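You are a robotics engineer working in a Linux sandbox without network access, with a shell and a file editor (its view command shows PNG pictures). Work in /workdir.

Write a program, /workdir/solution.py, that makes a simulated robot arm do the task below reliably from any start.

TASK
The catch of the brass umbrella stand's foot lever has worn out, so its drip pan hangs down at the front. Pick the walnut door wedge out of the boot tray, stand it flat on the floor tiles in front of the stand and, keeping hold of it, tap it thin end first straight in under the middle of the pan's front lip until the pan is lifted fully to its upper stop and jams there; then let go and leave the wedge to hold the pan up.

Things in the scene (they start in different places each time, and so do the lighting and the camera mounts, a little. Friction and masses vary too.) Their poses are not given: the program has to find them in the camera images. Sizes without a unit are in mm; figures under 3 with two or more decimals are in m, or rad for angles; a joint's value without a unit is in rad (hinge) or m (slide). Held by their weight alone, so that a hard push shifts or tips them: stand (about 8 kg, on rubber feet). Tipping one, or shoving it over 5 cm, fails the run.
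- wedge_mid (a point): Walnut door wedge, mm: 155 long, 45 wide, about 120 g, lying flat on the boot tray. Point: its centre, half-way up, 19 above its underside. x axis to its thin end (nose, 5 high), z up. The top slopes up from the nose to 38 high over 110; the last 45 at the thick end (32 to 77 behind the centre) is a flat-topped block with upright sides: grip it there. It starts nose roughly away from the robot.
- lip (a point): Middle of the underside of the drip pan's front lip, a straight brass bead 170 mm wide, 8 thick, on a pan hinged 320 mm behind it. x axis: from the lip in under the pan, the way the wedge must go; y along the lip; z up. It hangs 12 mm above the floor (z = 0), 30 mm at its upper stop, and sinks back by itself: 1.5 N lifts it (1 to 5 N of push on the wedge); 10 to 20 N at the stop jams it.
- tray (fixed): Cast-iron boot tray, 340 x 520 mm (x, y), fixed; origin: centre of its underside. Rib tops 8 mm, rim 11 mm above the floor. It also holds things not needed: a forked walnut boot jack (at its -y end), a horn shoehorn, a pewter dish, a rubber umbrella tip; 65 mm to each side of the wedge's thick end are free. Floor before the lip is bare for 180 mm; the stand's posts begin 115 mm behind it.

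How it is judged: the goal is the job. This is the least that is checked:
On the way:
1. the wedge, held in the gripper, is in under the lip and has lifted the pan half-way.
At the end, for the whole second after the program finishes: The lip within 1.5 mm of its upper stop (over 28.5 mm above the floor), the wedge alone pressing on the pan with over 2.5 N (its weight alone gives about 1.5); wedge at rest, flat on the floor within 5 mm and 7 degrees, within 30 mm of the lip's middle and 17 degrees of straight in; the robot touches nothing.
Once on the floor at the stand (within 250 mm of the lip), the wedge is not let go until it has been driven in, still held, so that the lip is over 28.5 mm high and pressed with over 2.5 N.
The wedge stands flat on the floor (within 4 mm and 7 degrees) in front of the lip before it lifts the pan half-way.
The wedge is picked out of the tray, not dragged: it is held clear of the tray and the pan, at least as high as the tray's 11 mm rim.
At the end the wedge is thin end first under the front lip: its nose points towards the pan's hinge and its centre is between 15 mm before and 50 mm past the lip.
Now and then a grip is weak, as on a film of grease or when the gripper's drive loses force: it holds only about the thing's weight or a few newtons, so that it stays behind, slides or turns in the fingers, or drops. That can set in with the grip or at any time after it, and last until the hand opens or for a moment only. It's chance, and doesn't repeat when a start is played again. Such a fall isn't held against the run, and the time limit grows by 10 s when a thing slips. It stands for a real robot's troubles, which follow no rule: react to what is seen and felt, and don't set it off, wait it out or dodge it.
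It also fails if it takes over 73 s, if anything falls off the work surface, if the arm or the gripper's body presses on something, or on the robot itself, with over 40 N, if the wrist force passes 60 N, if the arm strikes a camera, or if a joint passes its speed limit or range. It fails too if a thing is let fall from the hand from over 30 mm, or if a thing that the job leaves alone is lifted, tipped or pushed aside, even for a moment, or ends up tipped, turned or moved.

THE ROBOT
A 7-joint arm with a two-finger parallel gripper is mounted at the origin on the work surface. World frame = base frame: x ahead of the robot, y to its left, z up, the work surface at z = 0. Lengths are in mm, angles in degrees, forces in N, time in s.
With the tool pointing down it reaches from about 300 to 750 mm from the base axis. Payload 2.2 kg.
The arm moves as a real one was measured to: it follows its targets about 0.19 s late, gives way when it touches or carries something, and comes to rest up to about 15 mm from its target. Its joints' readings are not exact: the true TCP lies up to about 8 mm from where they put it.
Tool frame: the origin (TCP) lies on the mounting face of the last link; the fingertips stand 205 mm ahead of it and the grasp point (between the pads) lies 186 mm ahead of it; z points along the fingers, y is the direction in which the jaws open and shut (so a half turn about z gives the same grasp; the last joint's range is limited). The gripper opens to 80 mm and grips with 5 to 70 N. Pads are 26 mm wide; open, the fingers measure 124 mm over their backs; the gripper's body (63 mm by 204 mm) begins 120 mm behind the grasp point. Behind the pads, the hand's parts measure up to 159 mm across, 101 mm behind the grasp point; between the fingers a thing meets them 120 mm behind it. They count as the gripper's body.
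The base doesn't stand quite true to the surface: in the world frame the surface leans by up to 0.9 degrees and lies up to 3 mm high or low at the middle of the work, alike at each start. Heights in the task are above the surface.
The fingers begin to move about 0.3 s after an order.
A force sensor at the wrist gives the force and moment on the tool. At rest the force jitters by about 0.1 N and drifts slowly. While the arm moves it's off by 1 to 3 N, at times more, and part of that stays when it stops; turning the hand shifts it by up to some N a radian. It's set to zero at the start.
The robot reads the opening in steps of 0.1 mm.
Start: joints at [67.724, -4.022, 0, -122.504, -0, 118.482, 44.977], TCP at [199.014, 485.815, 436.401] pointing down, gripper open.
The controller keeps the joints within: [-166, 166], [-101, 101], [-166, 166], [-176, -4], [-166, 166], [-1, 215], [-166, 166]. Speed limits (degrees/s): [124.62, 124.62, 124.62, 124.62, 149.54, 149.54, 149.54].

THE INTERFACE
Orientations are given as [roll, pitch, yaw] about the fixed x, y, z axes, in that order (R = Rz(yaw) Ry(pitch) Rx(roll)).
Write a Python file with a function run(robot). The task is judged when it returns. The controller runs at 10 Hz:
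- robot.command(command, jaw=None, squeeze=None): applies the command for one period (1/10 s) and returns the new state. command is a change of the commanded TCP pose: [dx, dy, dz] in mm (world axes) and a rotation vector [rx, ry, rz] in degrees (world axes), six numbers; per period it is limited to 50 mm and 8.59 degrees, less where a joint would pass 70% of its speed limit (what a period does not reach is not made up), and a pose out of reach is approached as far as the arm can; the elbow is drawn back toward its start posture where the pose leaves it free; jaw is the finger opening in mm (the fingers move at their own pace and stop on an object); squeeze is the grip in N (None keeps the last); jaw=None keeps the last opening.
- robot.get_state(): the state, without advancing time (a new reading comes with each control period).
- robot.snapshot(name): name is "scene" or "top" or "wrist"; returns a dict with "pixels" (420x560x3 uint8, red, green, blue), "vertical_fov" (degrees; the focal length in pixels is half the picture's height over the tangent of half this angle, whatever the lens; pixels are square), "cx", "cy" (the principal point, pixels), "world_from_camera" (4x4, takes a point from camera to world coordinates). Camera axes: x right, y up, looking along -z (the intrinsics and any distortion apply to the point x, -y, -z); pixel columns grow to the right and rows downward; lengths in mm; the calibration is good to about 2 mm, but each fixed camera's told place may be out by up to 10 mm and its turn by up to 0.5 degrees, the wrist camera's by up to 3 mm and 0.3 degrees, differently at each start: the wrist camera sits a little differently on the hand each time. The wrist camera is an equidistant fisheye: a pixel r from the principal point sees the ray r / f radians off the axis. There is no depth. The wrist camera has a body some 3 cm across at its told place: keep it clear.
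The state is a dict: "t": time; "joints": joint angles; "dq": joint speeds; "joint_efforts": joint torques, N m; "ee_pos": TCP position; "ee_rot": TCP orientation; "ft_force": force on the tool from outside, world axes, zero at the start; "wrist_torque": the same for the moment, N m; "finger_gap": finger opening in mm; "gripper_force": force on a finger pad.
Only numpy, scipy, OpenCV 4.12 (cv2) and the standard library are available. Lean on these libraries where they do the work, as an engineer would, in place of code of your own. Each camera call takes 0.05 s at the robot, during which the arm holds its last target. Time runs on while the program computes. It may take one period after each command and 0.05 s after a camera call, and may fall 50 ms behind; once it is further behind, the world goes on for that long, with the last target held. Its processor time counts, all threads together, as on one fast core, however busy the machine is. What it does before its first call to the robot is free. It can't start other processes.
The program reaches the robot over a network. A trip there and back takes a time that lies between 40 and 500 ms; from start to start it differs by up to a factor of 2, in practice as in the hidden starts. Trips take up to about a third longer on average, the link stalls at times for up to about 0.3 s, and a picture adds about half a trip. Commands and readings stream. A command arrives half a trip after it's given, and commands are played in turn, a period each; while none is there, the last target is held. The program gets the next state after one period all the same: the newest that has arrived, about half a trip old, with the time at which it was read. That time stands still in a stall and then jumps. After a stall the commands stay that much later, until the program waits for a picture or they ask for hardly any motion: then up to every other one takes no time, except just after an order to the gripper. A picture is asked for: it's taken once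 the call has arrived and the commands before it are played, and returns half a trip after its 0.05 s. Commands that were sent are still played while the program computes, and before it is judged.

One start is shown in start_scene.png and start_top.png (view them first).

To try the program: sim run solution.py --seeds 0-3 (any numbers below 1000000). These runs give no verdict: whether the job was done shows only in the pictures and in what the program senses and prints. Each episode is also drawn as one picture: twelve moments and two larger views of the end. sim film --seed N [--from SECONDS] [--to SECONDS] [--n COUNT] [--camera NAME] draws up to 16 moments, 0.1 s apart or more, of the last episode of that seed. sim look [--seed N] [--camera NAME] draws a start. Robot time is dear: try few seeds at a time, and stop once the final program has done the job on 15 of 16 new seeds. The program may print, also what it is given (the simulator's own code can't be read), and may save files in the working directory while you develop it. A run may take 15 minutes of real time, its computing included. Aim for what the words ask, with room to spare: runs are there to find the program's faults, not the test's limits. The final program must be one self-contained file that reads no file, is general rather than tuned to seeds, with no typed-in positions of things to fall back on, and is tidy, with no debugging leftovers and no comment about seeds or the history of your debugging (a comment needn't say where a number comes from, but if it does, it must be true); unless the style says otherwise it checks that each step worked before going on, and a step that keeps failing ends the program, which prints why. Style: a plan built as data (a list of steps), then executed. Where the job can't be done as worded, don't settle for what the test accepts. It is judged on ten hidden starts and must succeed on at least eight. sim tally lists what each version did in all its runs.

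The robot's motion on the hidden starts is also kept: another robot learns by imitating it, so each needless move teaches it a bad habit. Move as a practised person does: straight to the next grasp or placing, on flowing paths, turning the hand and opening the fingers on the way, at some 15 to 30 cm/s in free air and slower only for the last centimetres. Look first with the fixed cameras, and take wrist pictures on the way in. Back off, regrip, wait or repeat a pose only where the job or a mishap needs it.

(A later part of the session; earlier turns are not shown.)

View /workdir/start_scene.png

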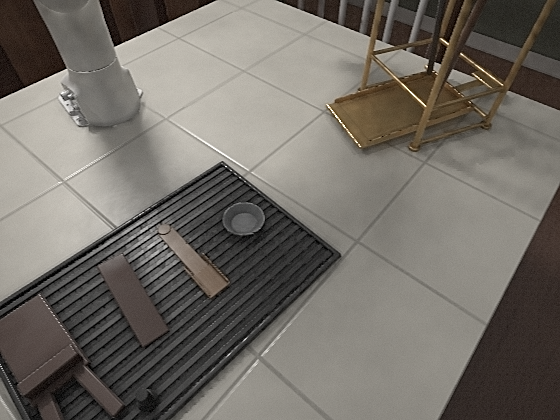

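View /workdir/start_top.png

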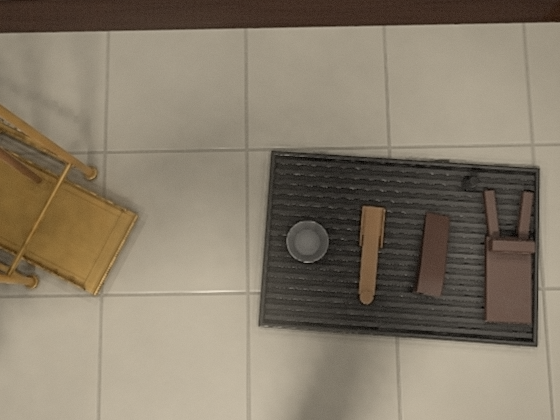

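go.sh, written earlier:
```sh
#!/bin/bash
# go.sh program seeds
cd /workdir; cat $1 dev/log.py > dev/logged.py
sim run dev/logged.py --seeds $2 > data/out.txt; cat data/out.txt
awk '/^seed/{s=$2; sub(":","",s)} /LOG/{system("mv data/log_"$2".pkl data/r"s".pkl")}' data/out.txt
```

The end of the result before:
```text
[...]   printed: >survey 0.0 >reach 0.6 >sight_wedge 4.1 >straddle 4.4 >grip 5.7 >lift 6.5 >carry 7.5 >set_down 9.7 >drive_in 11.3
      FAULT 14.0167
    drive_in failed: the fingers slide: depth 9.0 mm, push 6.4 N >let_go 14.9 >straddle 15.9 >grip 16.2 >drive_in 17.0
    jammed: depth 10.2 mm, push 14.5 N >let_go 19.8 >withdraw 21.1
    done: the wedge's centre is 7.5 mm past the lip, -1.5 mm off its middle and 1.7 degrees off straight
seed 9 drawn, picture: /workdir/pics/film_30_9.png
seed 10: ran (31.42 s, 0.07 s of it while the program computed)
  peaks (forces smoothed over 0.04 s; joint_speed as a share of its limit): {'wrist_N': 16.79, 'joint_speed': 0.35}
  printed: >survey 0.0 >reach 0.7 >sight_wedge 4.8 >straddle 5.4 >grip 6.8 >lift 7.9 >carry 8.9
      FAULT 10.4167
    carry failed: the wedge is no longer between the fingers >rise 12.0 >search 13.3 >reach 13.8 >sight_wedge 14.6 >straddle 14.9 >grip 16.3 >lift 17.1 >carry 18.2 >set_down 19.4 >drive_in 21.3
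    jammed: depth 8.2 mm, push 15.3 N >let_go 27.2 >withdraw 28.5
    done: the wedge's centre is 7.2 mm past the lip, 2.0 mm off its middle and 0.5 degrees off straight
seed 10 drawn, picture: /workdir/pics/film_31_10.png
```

```bash
cd /workdir; python3 dev/show.py 10 19 29 3 | cut -c1-140; sim film --seed 8 --from 9.2 --to 17.5 --n 12 --camera scene
```

View /workdir/data/z.png

```text
  pic wrist 19.3667
19.58 g 504.4  159.1   97.1 e   7.2   -1.2  -14.0 re  -0.1   -0.2    0.4 p -3.6 F  -0.1   -0.2   -1.4 My  0.21 43.0 60 
19.88 g 504.4  159.2   95.3 e   4.7   -1.3  -43.1 re  -0.2    2.2    0.4 p -3.5 F   0.0   -0.0   -0.5 My  0.21 43.0 60 
20.18 g 500.3  160.8   69.9 e   4.2   -5.8  -30.8 re  -0.8    2.1   -0.2 p -2.4 F  -0.1    0.2   -1.7 My  0.17 43.0 60 
20.48 g 499.3  160.4   44.3 e   4.6   -6.5  -10.7 re  -1.2    0.7   -0.4 p -0.7 F  -0.4   -0.2   -1.5 My  0.10 43.0 60 
20.74 g 500.4  160.1   36.4 e   4.4   -5.4   -7.2 re  -1.2    0.0   -0.4 p -0.0 F  -0.1   -0.4   -1.5 My  0.05 43.0 60 
21.09 g 500.8  160.1   31.8 e   4.2   -4.9   -7.1 re  -1.2   -0.1   -0.4 p  0.1 F   0.0    0.2   -1.1 My  0.05 43.0 60 
21.40 g 502.1  160.3   31.4 e   5.4   -4.0   -7.9 re  -1.0    0.0   -0.3 p -0.0 F  -0.6    0.5    2.3 My  0.25 43.0 60 
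21.68 g 503.0  160.5   31.3 e  20.8   -3.3   -7.9 re  -0.8    0.1   -0.3 p -0.1 F  -0.8    0.6    3.9 My  0.38 43.0 60 
21.96 g 506.7  165.2   31.4 e  33.0   -2.3   -7.9 re  -0.6    0.3   -0.3 p -0.3 F  -1.5   -0.2    3.0 My  0.42 43.0 60 
22.28 g 517.7  183.3   31.6 e  29.8   -1.2   -8.1 re  -0.1    0.9   -0.4 p -0.9 F  -0.8   -0.4    3.8 My  0.41 43.0 60 
22.59 g 527.7  199.4   30.2 e  28.9    0.0   -6.8 re   0.3    1.2   -0.4 p -1.2 F  -0.7    0.1    0.3 My  0.25 44.4 9 
  pic wrist 23.05
23.32 g 541.6  223.1   28.6 e  13.4    3.0   -5.1 re   0.2    1.2   -0.4 p -1.2 F  -1.6    0.4    2.6 My  0.44 42.2 60 
23.66 g 542.8  226.8   28.6 e  27.7    2.2   -5.1 re   0.2    1.2   -0.3 p -1.2 F  -2.0   -0.2    1.8 My  0.51 42.2 60 
23.95 g 549.0  241.9   28.6 e  15.9    0.5   -5.1 re   0.2    1.1   -0.4 p -1.1 F  -1.5    0.2    1.2 My  0.42 42.2 60 
  pic wrist 24.4833
24.64 g 556.1  254.6   28.5 e   7.3    0.9   -5.0 re   0.2    1.2   -0.8 p -1.2 F  -1.4    0.4    2.5 My  0.39 42.2 60 
24.96 g 556.5  255.2   28.5 e  22.7    0.8   -5.1 re   0.1    1.2   -0.6 p -1.2 F  -1.9    0.1    2.0 My  0.46 42.2 60 
25.29 g 557.7  257.0   28.7 e  26.1    1.1   -5.2 re  -0.2   -0.2   -0.5 p -0.0 F  -9.2    0.9    4.1 My  2.36 42.2 60 
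25.54 g 558.1  257.2   28.7 e  28.2    1.3   -5.2 re  -0.4   -2.0   -0.5 p  0.7 F -11.7    1.4    4.9 My  2.92 42.2 60 
25.85 g 558.2  257.3   28.7 e  30.4    1.3   -5.2 re  -0.5   -2.4   -0.5 p  0.8 F -12.3    1.7    5.6 My  3.07 42.2 60 
26.17 g 558.2  257.3   28.7 e  32.8    1.3   -5.2 re  -0.5   -2.5   -0.5 p  0.8 F -12.3    1.8    5.6 My  3.07 42.2 60 
26.48 g 558.3  257.4   28.7 e  35.1    1.3   -5.3 re  -0.5   -2.5   -0.5 p  0.8 F -13.0    1.9    5.0 My  3.20 42.2 60 
  pic wrist 27.1667
27.28 g 558.7  257.8   28.7 e  33.0    1.3   -4.8 re  -0.4   -2.3   -0.5 p  0.8 F -15.5    2.4    6.4 My  4.00 42.2 60 
27.57 g 558.7  257.8   28.7 e  12.9    0.5   -1.9 re  -0.2   -0.9   -0.2 p  0.8 F -15.5    2.4    6.4 My  3.96 42.2 60 
27.89 g 558.6  257.4   28.7 e   0.4    0.1    0.1 re  -0.0   -0.0    0.0 p  0.8 F -10.0    3.7    5.0 My  2.32 42.2 60 64
28.19 g 558.5  257.1   28.6 e   0.7    0.2    0.1 re  -0.0   -0.1    0.0 p  0.8 F  -5.4    4.0    4.1 My  0.97 42.2 60 
28.49 g 558.5  256.9   28.5 e   0.8    0.3    0.2 re  -0.0   -0.1    0.1 p  0.9 F  -0.3    0.2   -0.1 My  0.00 51.6 0 
28.77 g 558.7  256.6   28.5 e  -0.7    0.5   11.6 re  -0.0   -0.1    0.1 p  0.9 F   0.0    0.1   -0.1 My -0.01 63.9 0 
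picture: /workdir/pics/part_0_8.png
```

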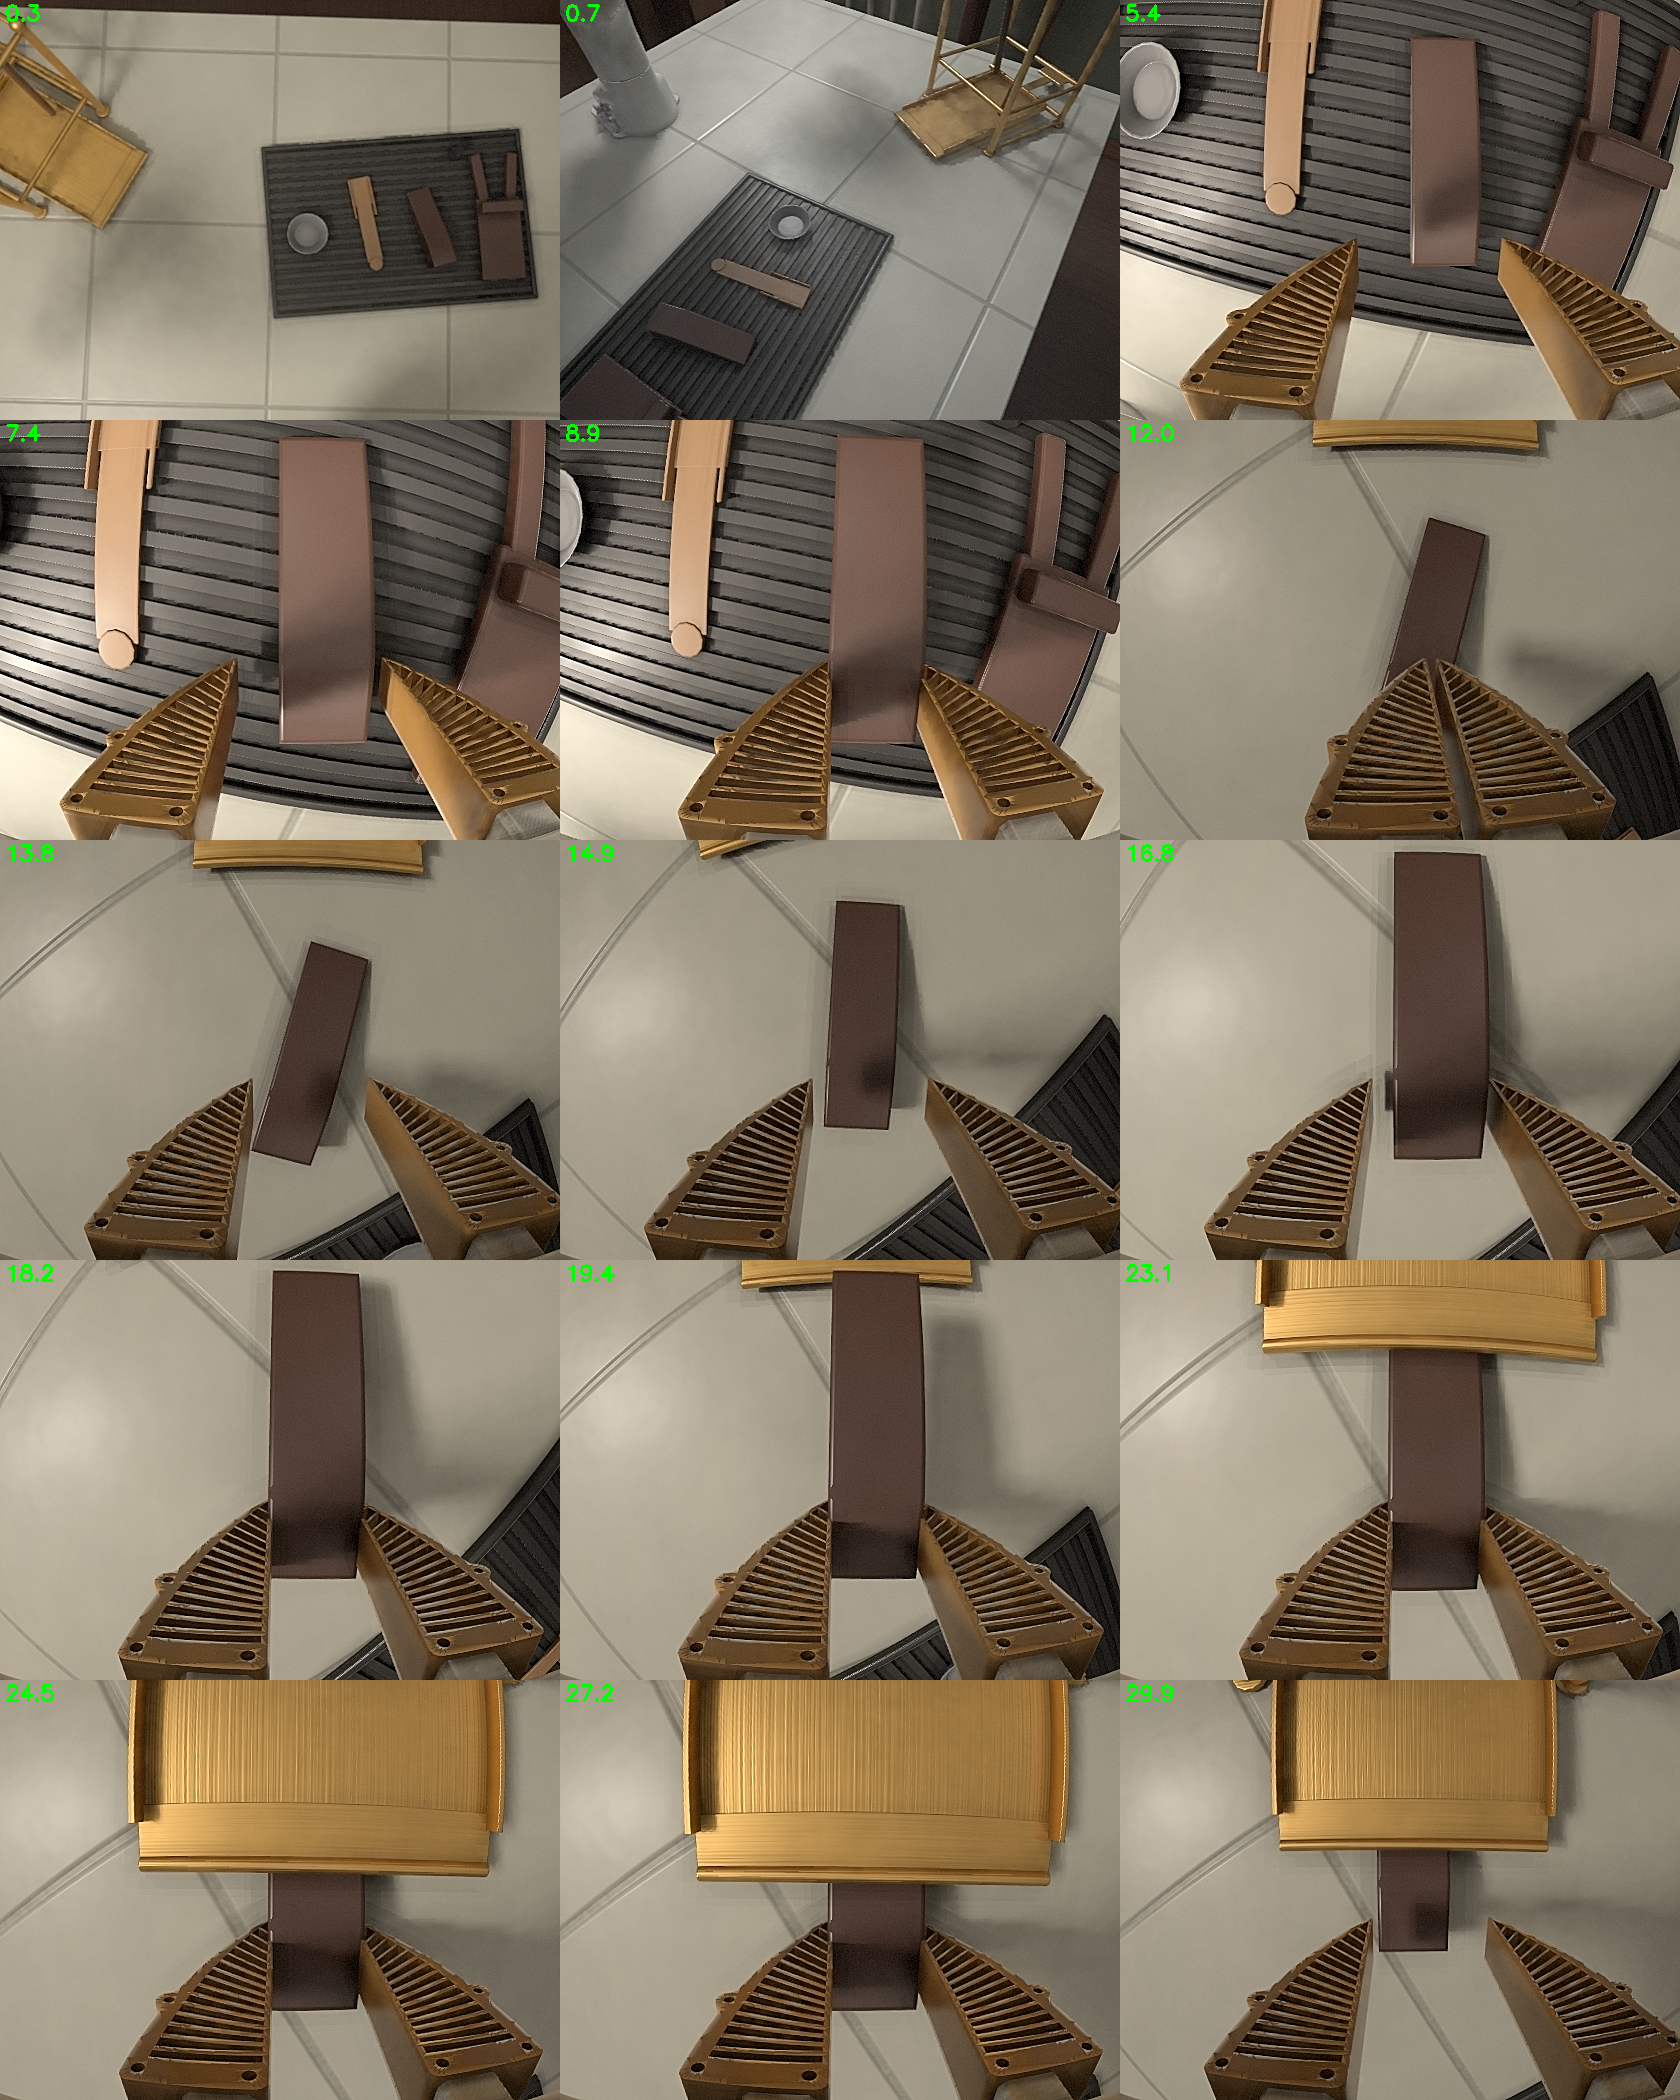

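View /workdir/pics/part_0_8.png

```bash
cd /workdir; sed -i 's/^OPEN, AJAR = 80, 64/OPEN = 75/; s/AJAR/OPEN/' solution.py
python3 dev/show.py 7 12.3 14 5 | cut -c1-140; python3 dev/show.py 8 21 26 5 | cut -c1-140
cat > dev/t.sh <<'E'
cd /workdir; echo "{\"steps\":1,\"fits\":${3:-0},\"fault\":$2}" > dev/fault.json; dev/go.sh solution.py $1 | grep -v 'LOG\| run$' | tr '\n' '|' | sed 's/|  *> / >/g; s/|/\n/g'
E
bash dev/t.sh 11 '["drive_in",5,45.15,999]';  bash dev/t.sh 12 '["lift",0,44.95,999]'; bash dev/t.sh 14 '["carry",3,44.9,999]'
```

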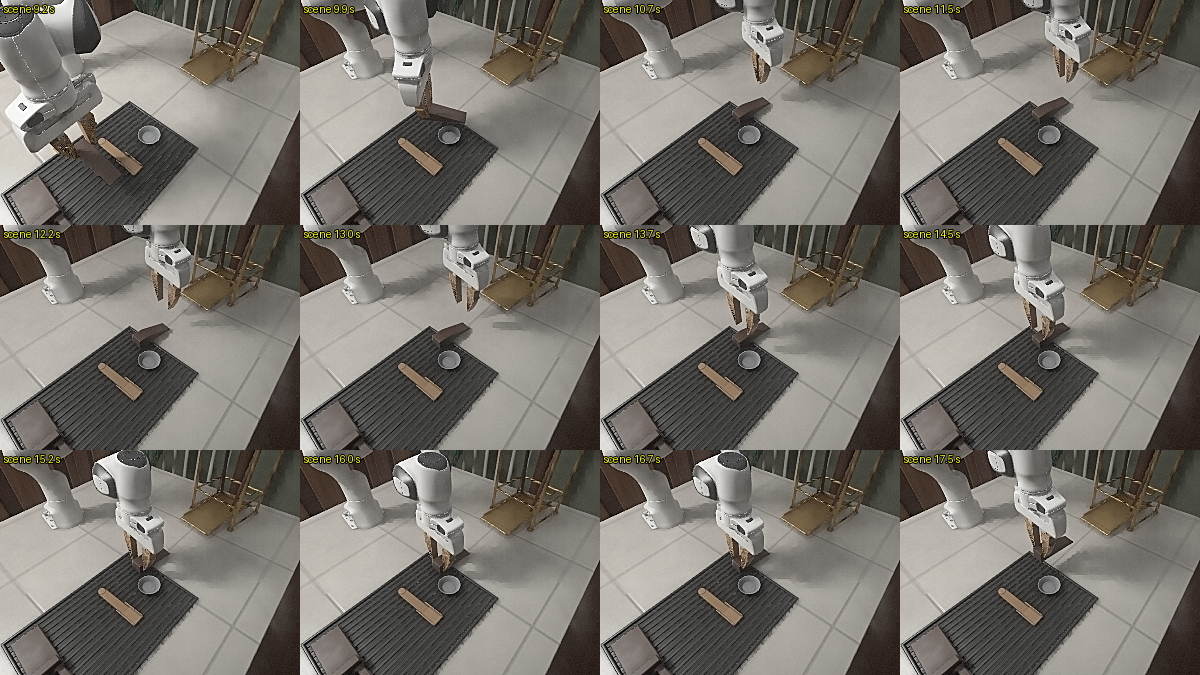

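```text
12.69 g 503.4  238.7   37.0 e  40.5    0.2   -6.8 re   0.2    1.0   -0.4 p -1.0 F  -3.1    0.8    6.6 My  1.05 44.4 7 
  pic wrist 13.275
13.78 g 520.7  275.8   35.7 e  23.6    1.3   -5.5 re   0.1    1.1   -0.4 p -1.1 F  -2.1   -0.2    2.3 My  0.60 45.0 2 
21.05 g 486.3  184.4   36.0 e   2.3   -4.2  -11.8 re  -0.8    0.2   -0.4 p -0.2 F  -0.0    0.5    1.6 My  0.00 42.8 60 
21.56 g 488.5  185.0   35.8 e  25.3   -2.3   -7.8 re  -0.4    0.3   -0.4 p -0.3 F  -0.4    0.4    3.8 My  0.14 42.8 60 
22.07 g 493.0  204.8   35.8 e  35.0   -1.4   -7.8 re   0.1    0.6   -0.5 p -0.6 F  -0.8   -0.5    3.0 My  0.37 42.8 60 
22.52 g 499.1  231.6   35.8 e  37.6    0.0   -7.8 re   0.5    1.0   -0.4 p -1.0 F  -1.5    0.0    3.7 My  0.81 42.7 60 
23.05 g 504.0  262.2   35.6 e  36.6   -0.5   -7.6 re   0.4    1.1   -0.4 p -1.1 F  -1.9    0.3    3.4 My  0.77 42.7 60 
23.56 g 507.9  287.4   35.4 e  26.3   -0.9   -7.3 re   0.0    0.6   -0.4 p -0.6 F  -6.6    0.9    5.4 My  1.91 42.7 60 
24.05 g 508.7  288.3   35.5 e  29.3   -0.3   -7.4 re  -0.3   -1.9   -0.4 p  0.6 F -11.8    2.5    6.4 My  3.14 42.8 60 
24.55 g 508.7  288.3   35.5 e  33.3   -0.3   -7.4 re  -0.3   -2.2   -0.4 p  0.6 F -11.8    2.7    6.6 My  3.15 42.8 60 
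25.07 g 508.8  288.5   35.5 e  37.1   -0.3   -7.4 re  -0.3   -2.3   -0.4 p  0.6 F -13.2    2.7    6.8 My  3.59 42.8 60 
  pic wrist 25.8667
seed 11: ran (28.18 s, 0.24 s of it while the program computed)
  peaks (forces smoothed over 0.04 s; joint_speed as a share of its limit): {'wrist_N': 18.55, 'joint_speed': 0.23}
  printed: >survey 0.0 >reach 0.7 >sight_wedge 4.0 >straddle 4.5 >grip 5.7 >lift 6.7 >carry 7.6 >set_down 9.5 >drive_in 11.5
      FAULT 11.9833
    drive_in failed: the fingers slide: depth 7.5 mm, push 3.4 N >let_go 15.7 >straddle 16.6 >grip 17.8 >drive_in 18.8
    drive_in failed: the fingers slide: depth 6.0 mm, push -0.4 N >let_go 19.2 >straddle 20.1 >grip 20.9 >drive_in 21.8
    jammed: depth 6.8 mm, push 15.2 N >let_go 24.2 >withdraw 25.5
    done: the wedge's centre is 7.7 mm past the lip, 0.7 mm off its middle and -0.5 degrees off straight
seed 11 drawn, picture: /workdir/pics/film_32_11.png
seed 12: ran (43.0 s, 0.51 s of it while the program computed)
  peaks (forces smoothed over 0.04 s; joint_speed as a share of its limit): {'wrist_N': 19.45, 'joint_speed': 0.31}
  printed: >survey 0.0 >reach 0.7 >sight_wedge 4.4 >straddle 4.9 >grip 6.3 >lift 7.4
      FAULT 7.4167
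    lift failed: the wedge moved in the fingers >put_back 8.5 >let_go 10.7 >rise 11.7 >search 13.1 >reach 13.6 >sight_wedge 15.4 >straddle 15.8
    straddle failed: the fingers met something on their way to the wedge >rise 18.2 >search 19.7 >reach 20.3 >sight_wedge 22.1
    sight_wedge failed: the wedge is not below the hand >rise 22.7 >search 22.9 >reach 23.8 >sight_wedge 25.8 >straddle 26.3 >grip 27.5 >lift 28.6 >carry 29.8 >set_down 32.3 >drive_in 34.0
    jammed: depth 7.4 mm, push 15.4 N >let_go 38.7 >withdraw 40.1
    done: the wedge's centre is 7.4 mm past the lip, 0.5 mm off its middle and 1.7 degrees off straight
seed 12 drawn, picture: /workdir/pics/film_33_12.png
seed 14: ran (33.22 s, 0.43 s of it while the program computed)
  peaks (forces smoothed over 0.04 s; joint_speed as a share of its limit): {'wrist_N': 17.69, 'joint_speed': 0.24}
  printed: >survey 0.0 >reach 0.8 >sight_wedge 4.0 >straddle 4.5 >grip 5.8 >lift 6.7 >carry 7.8
      FAULT 8.1167
    carry failed: the grip has lost its force >put_aside 10.0 >let_go 13.7 >rise 14.6 >search 15.9 >reach 16.5 >sight_wedge 16.9 >straddle 17.3 >grip 18.7 >lift 19.7 >carry 20.8 >set_down 22.9 >drive_in 24.6
    jammed: depth 5.9 mm, push 15.4 N >let_go 29.2 >withdraw 30.5
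    done: the wedge's centre is 5.2 mm past the lip, -1.1 mm off its middle and 1.7 degrees off straight
seed 14 drawn, picture: /workdir/pics/film_34_14.png
```

```bash
cd /workdir; python3 dev/show.py 11 12.5 22 4 | cut -c1-140; python3 dev/show.py 12 8 19 6 | cut -c1-140; python3 -c "
import cv2
a=cv2.imread('data/z.png');cv2.imwrite('data/z.png',a[420:2100])"
```

View /workdir/data/z.png

```text
12.53 g 429.6  199.7   36.5 e  25.9    0.5   -8.0 re   0.0    0.8   -0.3 p -0.8 F  -1.9    0.3    4.4 My  0.48 42.8 60 
  pic wrist 12.9583
13.28 g 445.4  225.3   29.6 e  13.7   -3.1   -1.0 re  -0.0    1.0   -0.4 p -1.0 F  -1.4    0.5    0.3 My  0.38 45.2 1 
13.68 g 452.6  231.9   29.6 e  25.9   -0.5   -1.0 re  -0.1    0.9   -0.3 p -0.9 F  -1.6    0.1   -0.5 My  0.42 45.2 1 
  pic wrist 14.325
14.43 g 465.2  252.6   29.5 e   3.7    3.1   -0.9 re  -0.1    1.0   -0.8 p -1.0 F  -1.2    0.5    0.8 My  0.37 45.2 1 
14.83 g 465.1  256.0   29.5 e  22.9    1.1   -0.9 re  -0.1    1.0   -0.4 p -1.0 F  -1.3    0.0   -0.2 My  0.41 45.2 1 
15.11 g 469.6  267.5   29.5 e  24.9   -1.2   -0.9 re  -0.2    1.0   -0.4 p -1.0 F  -1.3   -0.1   -0.4 My  0.38 45.2 1 
  pic wrist 15.675
15.97 g 478.2  281.7   28.6 e   0.0    0.0   -0.0 re   0.0   -0.0   -0.0 p -0.3 F  -3.6    0.7    1.1 My  1.02 45.2 2 75
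16.39 g 478.2  281.6   28.5 e   0.1    0.0    0.1 re   0.0   -0.0    0.0 p -0.3 F   0.2   -0.2    0.2 My -0.02 46.9 0 
16.79 g 478.5  281.1   28.5 e  -8.7    0.4    2.7 re  -0.4    0.2   -0.2 p -0.3 F  -0.1    0.1    0.2 My  0.00 74.8 0 
17.17 g 479.4  277.3   27.8 e -15.7    3.8    8.9 re  -0.4    0.1    0.1 p -0.1 F  -0.4   -0.4    0.1 My  0.01 75.0 0 
17.55 g 475.7  271.0   30.0 e -15.1    6.9   11.5 re  -0.4   -0.1    0.4 p  0.1 F   0.3   -0.3   -0.0 My  0.00 75.0 0 
17.99 g 468.7  265.1   36.3 e  -7.9    5.3    6.8 re  -0.3   -0.1    0.5 p  0.1 F  -0.2   -0.1   -0.0 My  0.01 75.0 0 
18.39 g 466.0  263.8   38.9 e  -5.4    3.7    4.2 re  -0.3   -0.0    0.5 p  0.0 F   0.1   -0.2   -0.1 My  0.01 69.5 0 
18.78 g 465.9  263.5   38.8 e  -5.1    3.8    4.3 re  -0.3   -0.1    0.5 p  0.1 F   0.1   -0.1   -0.2 My  0.00 42.7 60 
  pic wrist 19.2
19.50 g 464.6  259.6   33.7 e   2.9    0.5    4.1 re  -0.2   -0.4    0.2 p  0.6 F   0.1    0.4    0.1 My  0.00 45.0 2 75
19.90 g 464.9  260.1   34.0 e   2.2    0.5    3.8 re  -0.1   -0.4    0.1 p  0.6 F  -0.3    0.1    0.1 My  0.03 45.8 0 
20.30 g 465.8  260.6   34.6 e  10.2    1.3   -0.2 re  -0.3   -0.4   -0.1 p  0.5 F  -0.1    0.0   -0.0 My -0.00 74.7 0 
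20.70 g 468.1  265.9   36.6 e  14.5    1.3   -6.6 re  -0.2   -0.1   -0.6 p  0.1 F  -0.1    0.1    0.1 My -0.02 75.0 0 
21.08 g 471.8  274.0   33.3 e   8.9    0.6   -4.2 re  -0.2   -0.0   -0.7 p  0.0 F  -0.4   -0.1    0.2 My -0.00 75.0 0 
21.49 g 474.5  278.7   30.8 e   3.5    0.3   -1.6 re  -0.1    0.0   -0.7 p -0.0 F  -0.1   -0.0    0.1 My  0.01 69.5 0 
21.90 g 474.7  278.6   30.9 e   5.5   -2.8   -8.0 re  -0.1    0.0   -0.1 p -0.0 F  -0.3    0.0    0.2 My  0.06 42.1 60 
  pic wrist 8.475
 8.79 g 473.3 -178.7  113.6 e  -7.9   -0.7   -1.3 re  -0.3    0.9   -0.5 p -0.9 F  -0.1    0.3   -0.9 My  0.06 45.0 1 
 9.41 g 466.7 -176.3  103.5 e  -1.0   -2.1  -34.0 re  -0.5   -0.3   -0.5 p  0.3 F  -1.5    0.4    0.4 My  0.34 45.0 0 
 9.99 g 460.2 -175.9   67.9 e   6.3   -1.6  -22.7 re  -0.3   -1.5   -0.1 p  1.5 F  -2.0    0.5    0.2 My  0.57 45.0 1 
10.59 g 465.4 -176.8   48.3 e   1.2   -1.4   -7.8 re   0.0   -0.6   -0.2 p  0.6 F  -0.5    0.5    3.3 My  0.20 45.0 2 
11.19 g 465.6 -176.8   47.2 e  -0.0   -0.0    0.1 re  -0.1    0.0    0.1 p  0.5 F  -1.1   -0.2    4.1 My  0.30 45.0 2 
11.80 g 466.7 -174.7   47.3 e  -0.8   -2.2    0.0 re  -0.3    0.1   -0.1 p  0.5 F  -0.2    0.3    0.3 My  0.01 71.4 0 75
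12.40 g 468.3 -175.1   48.9 e  -2.5   -2.0   54.7 re  -0.3    0.3   -0.1 p  0.3 F  -0.3    0.2   -0.8 My  0.03 75.0 0 
13.01 g 472.6 -176.1  104.7 e  -6.9   -1.5    7.4 re  -0.4    0.9   -0.5 p -0.3 F  -0.1    0.3    0.4 My  0.07 75.0 0 
  pic wrist 13.5667
14.12 g 471.8 -177.4  107.5 e -10.7  -56.7   15.5 re  -0.4    0.8    2.0 p -0.3 F   0.2    0.7    0.2 My  0.05 75.0 0 
14.71 g 449.3 -267.2  129.0 e -16.8 -115.7    8.4 re   0.2    0.8    5.7 p -0.7 F   0.0    1.2   -0.2 My  0.09 75.0 0 
15.33 g 415.8 -404.9  135.5 e  -0.5  -16.7  -19.7 re   1.6    0.2    1.7 p -0.2 F  -0.3   -0.3    0.3 My  0.10 75.0 0 
  pic wrist 15.8333
16.33 g 414.9 -417.8  114.3 e  12.2   49.7   -9.2 re   0.6   -0.9   -2.4 p  0.8 F  -0.3   -0.3    0.8 My  0.06 75.0 0 
16.94 g 431.6 -356.8   97.8 e   4.7   62.1   -6.2 re  -0.7   -0.8   -3.4 p  0.8 F  -0.1    0.3   -0.1 My  0.02 75.0 0 
17.52 g 442.8 -282.6   84.5 e   0.4   59.9  -11.3 re  -1.1   -0.6   -3.2 p  0.6 F  -0.2    0.4    0.7 My  0.04 75.0 0 
18.15 g 454.4 -211.3   69.6 e  -5.6   35.1  -24.5 re  -0.8   -0.3   -2.2 p  0.4 F  -0.4   -1.8    5.4 My  0.19 75.0 3 
18.69 g 463.0 -186.8   68.5 e -12.3   10.1   10.8 re  -0.1    1.0   -0.3 p -1.0 F  -2.8   -3.1   19.1 My  0.85 75.0 9
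```

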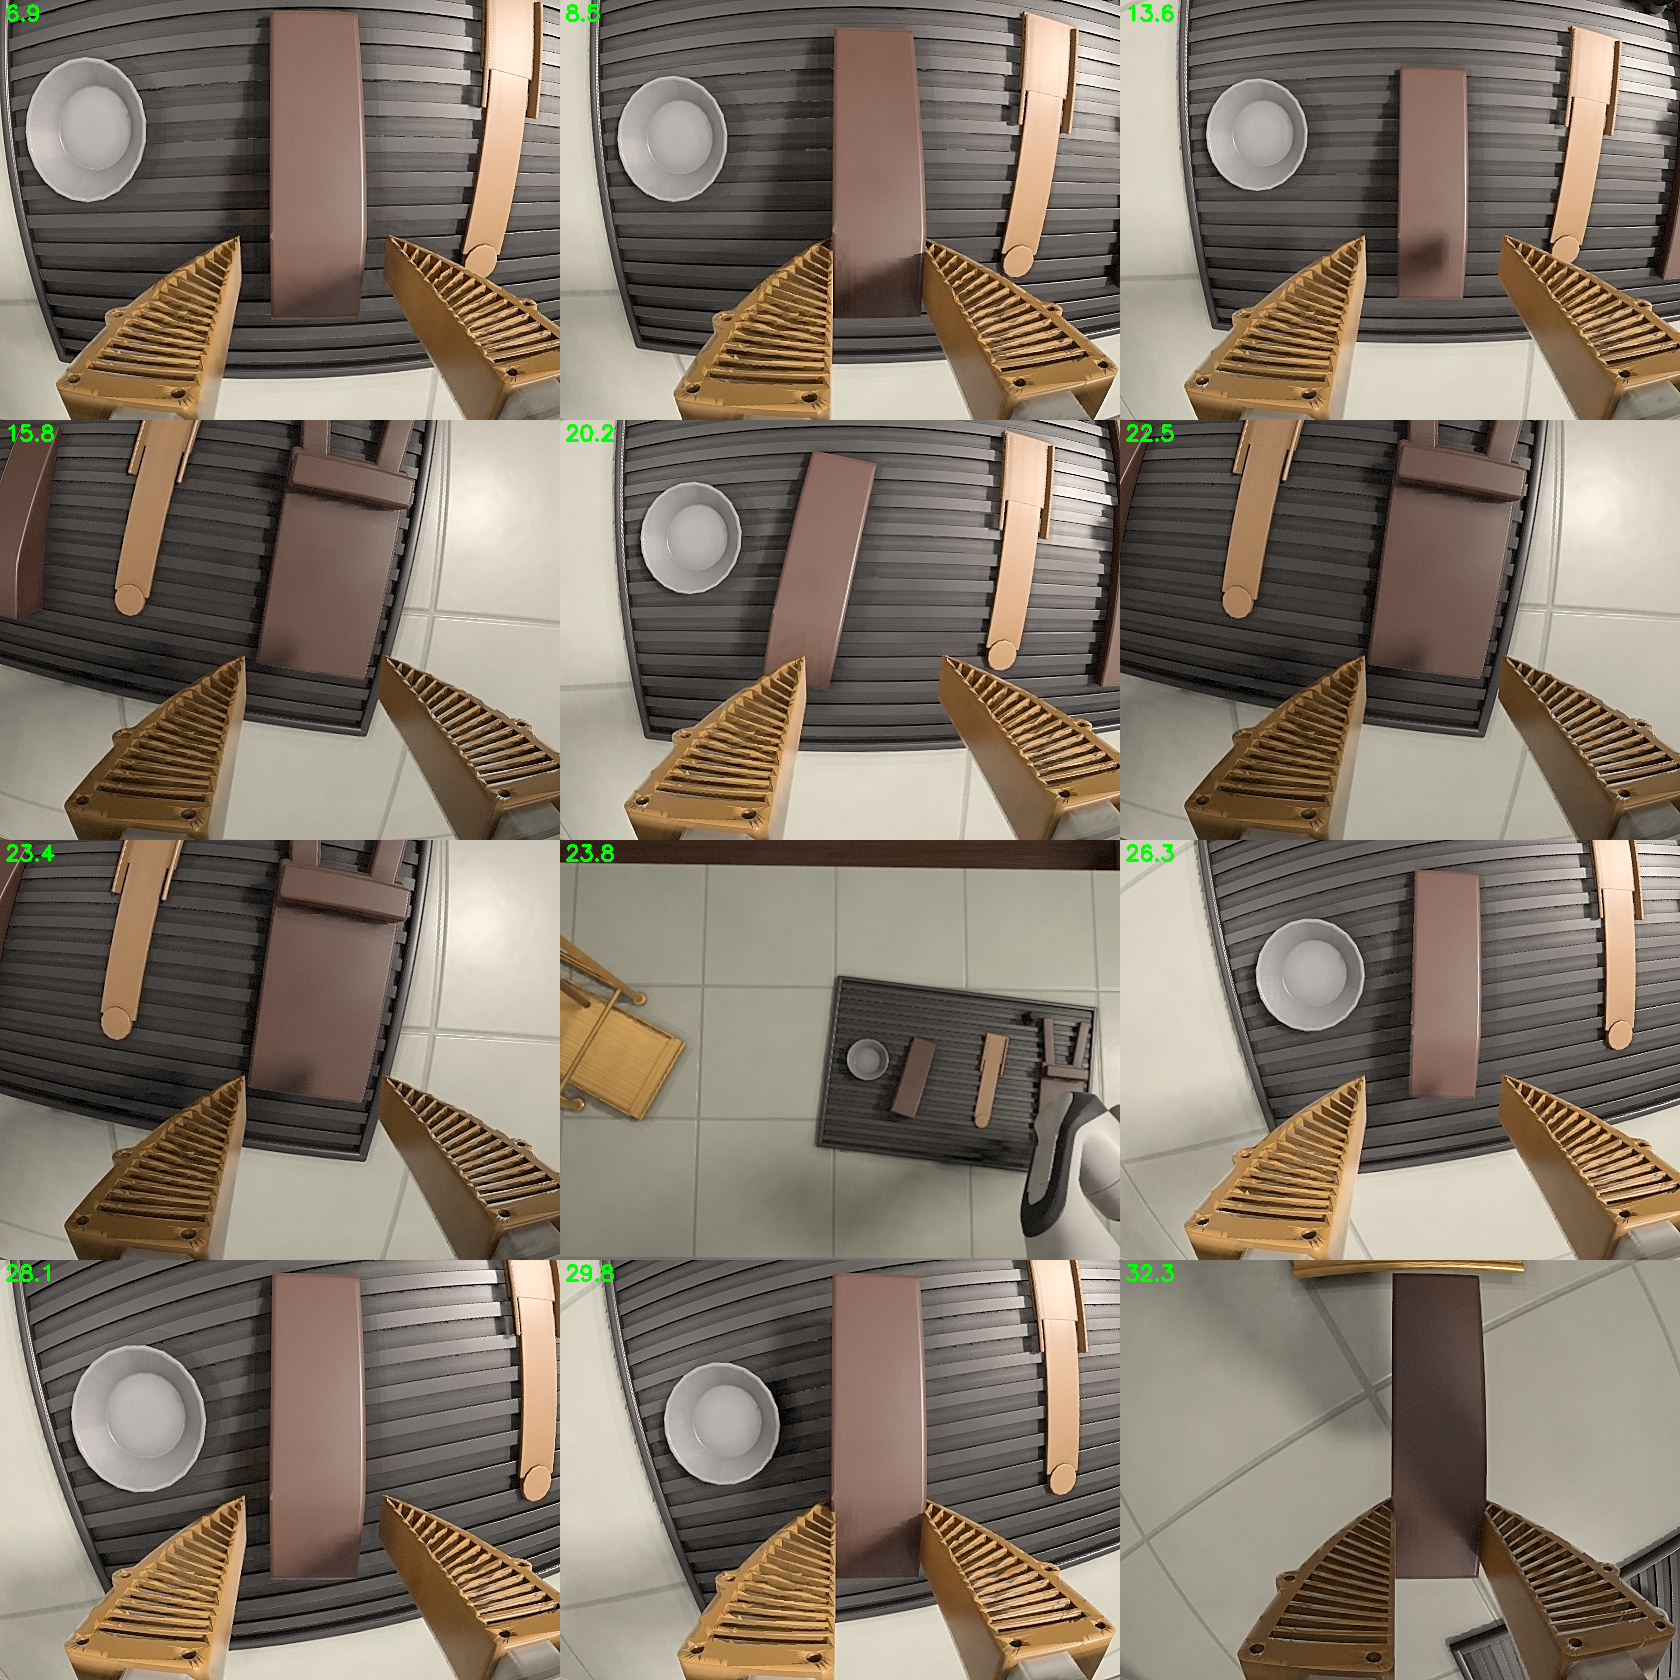

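```bash
cd /workdir; cat > dev/replay.py <<'E'
import sys; sys.path.insert(0,'/workdir')
import solution as S, pickle, numpy as np
np.set_printoptions(suppress=True)
S.Pose.__repr__=lambda s: f"{s.pos.round(1)} {s.rot.as_euler('xyz',degrees=True).round(1)}"
ev=pickle.load(open(f'data/r{sys.argv[1]}.pkl','rb')); t0,t1=map(float,sys.argv[2:4])
class R:
    i=0; st=ev[0][1]
    def get_state(s): return s.st
    def command(s,*a,**k): s.i+=1; assert ev[s.i][0]=='c'; s.st=ev[s.i][4]; return s.st
    def snapshot(s,n): s.i+=1; assert ev[s.i][0]=='s'; s.st=ev[s.i][3]; return ev[s.i][2]
r=R(); f=S.fit
def fit(v,im,so,*a,**k):
    o=f(v,im,so,*a,**k)
    if t0<r.st['t']<t1: print(r.st['t'],'W' if so is S.WEDGE else 'L',a[0],'->',o[0],round(o[1],2))
    return o
S.fit=fit; S.run(r)
E
python3 dev/replay.py 11 12 30; python3 dev/show.py 11 18.7 20.9 2 | cut -c1-140;  python3 -c "
import cv2
a=cv2.imread('data/z.png');cv2.imwrite('data/z.png',a[840:1680])"
```

View /workdir/data/z.png

```text
12.9583 L [492.6 303.3  33.6] [ 0.   0.  58.4] -> [501.9 303.6  33.5] [ 0.   0.  58.4] 0.82
12.9583 L [492.6 303.3  21.6] [ 0.   0.  58.4] -> [499.5 307.4  21.5] [ 0.   0.  58.4] 0.89
12.9583 W [467.9 263.3  22.1] [ 0.   0.  58.7] -> [468.1 261.9  20.7] [ 0.   0.  58.7] 1.0
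14.325 L [499.5 307.4  33.6] [ 0.   0.  58.4] -> [501.1 307.7  33.5] [ 0.  0. 58.] 0.85
14.325 L [499.5 307.4  21.6] [ 0.   0.  58.4] -> [496.9 309.2  22.4] [ 0.  0. 58.] 1.0
14.325 W [493.3 298.2  22.1] [ 0.   0.  58.7] -> [488.7 290.7  21.5] [ 0.   0.  58.4] 1.0
15.675 L [496.9 309.2  33.6] [ 0.  0. 58.] -> [496.6 308.5  30.2] [ 0.   0.  57.7] 0.99
15.675 L [496.9 309.2  21.6] [ 0.  0. 58.] -> [496.3 308.4  29.4] [ 0.   0.  57.7] 1.0
15.675 W [502.  319.5  22.1] [ 0.   0.  58.3] -> [499.4 315.3  22.3] [ 0.   0.  58.1] 0.98
drive_in failed: the fingers slide: depth 7.5 mm, push 3.4 N
19.2 L [496.3 308.4  33.6] [ 0.   0.  57.7] -> [496.8 308.6  30. ] [ 0.   0.  57.9] 0.99
19.2 L [496.3 308.4  21.6] [ 0.   0.  57.7] -> [496.8 308.6  29.9] [ 0.   0.  57.8] 0.99
19.2 W [499.2 315.6  22.4] [ 0.   0.  57.6] -> [498.8 314.4  21.1] [ 0.   0.  57.2] 1.0
drive_in failed: the fingers slide: depth 6.0 mm, push -0.4 N
24.1 L [496.8 308.6  33.6] [ 0.   0.  57.9] -> [497.  308.5  30.6] [ 0.   0.  57.7] 1.0
24.1 L [496.8 308.6  21.6] [ 0.   0.  57.9] -> [497.  308.5  30.4] [ 0.   0.  57.7] 1.0
24.1 W [501.  315.9  21.1] [ 0.   0.  57.9] -> [499.4 315.   20.2] [ 0.   0.  58.6] 0.85
24.1 W [493.1 303.2  21.1] [ 0.   0.  57.9] -> [498.4 308.4  11.9] [ 0.   0.  57.8] 0.84
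24.1 W [485.1 290.5  21.1] [ 0.   0.  57.9] -> [497.6 310.8  14.1] [ 0.   0.  58.5] 0.7
24.1 W [477.1 277.8  21.1] [ 0.   0.  57.9] -> [514.4 337.7  19.3] [ 0.   0.  56.6] 0.36
24.1 W [469.2 265.1  21.1] [ 0.   0.  57.9] -> [514.6 336.8  18.8] [ 0.   0.  56.1] 0.31
jammed: depth 6.8 mm, push 15.2 N
26.75 L [497.  308.5  33.6] [ 0.   0.  57.7] -> [497.8 306.5  30.7] [ 0.   0.  57.8] 1.0
26.75 L [497.  308.5  21.6] [ 0.   0.  57.7] -> [497.8 306.4  30.3] [ 0.   0.  57.8] 1.0
26.75 W [499.4 315.   20.2] [ 0.   0.  58.6] -> [501.4 313.4  21.5] [ 0.   0.  57.3] 1.0
done: the wedge's centre is 7.7 mm past the lip, 0.7 mm off its middle and -0.5 degrees off straight
18.78 g 465.9  263.5   38.8 e  -5.1    3.8    4.3 re  -0.3   -0.1    0.5 p  0.1 F   0.1   -0.1   -0.2 My  0.00 42.7 60 
  pic wrist 19.2
19.29 g 465.3  260.9   35.9 e   0.2   -0.3   -2.6 re  -0.3   -0.3    0.2 p  0.4 F   0.2    0.6    0.4 My -0.03 45.0 2 
19.50 g 464.6  259.6   33.7 e   2.9    0.5    4.1 re  -0.2   -0.4    0.2 p  0.6 F   0.1    0.4    0.1 My  0.00 45.0 2 75
19.68 g 464.7  259.7   33.7 e   2.8    0.6    4.0 re  -0.2   -0.4    0.2 p  0.6 F  -0.4    0.5    0.2 My  0.07 45.0 2 
19.90 g 464.9  260.1   34.0 e   2.2    0.5    3.8 re  -0.1   -0.4    0.1 p  0.6 F  -0.3    0.1    0.1 My  0.03 45.8 0 
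20.08 g 465.6  260.5   34.5 e   1.5    0.9    3.3 re  -0.1   -0.3    0.1 p  0.5 F  -0.2    0.1   -0.0 My -0.01 61.6 0 
20.30 g 465.8  260.6   34.6 e  10.2    1.3   -0.2 re  -0.3   -0.4   -0.1 p  0.5 F  -0.1    0.0   -0.0 My -0.00 74.7 0 
20.49 g 466.3  261.3   35.1 e  11.3    1.4   -3.0 re  -0.3   -0.4   -0.2 p  0.4 F  -0.2    0.1   -0.1 My  0.02 75.0 0 
20.70 g 468.1  265.9   36.6 e  14.5    1.3   -6.6 re  -0.2   -0.1   -0.6 p  0.1 F  -0.1    0.1    0.1 My -0.02 75.0 0 
20.89 g 468.8  268.7   34.9 e  15.1    0.8   -5.7 re  -0.2   -0.2   -0.7 p  0.2 F  -0.6    0.0   -0.0 My  0.03 75.0 0
```

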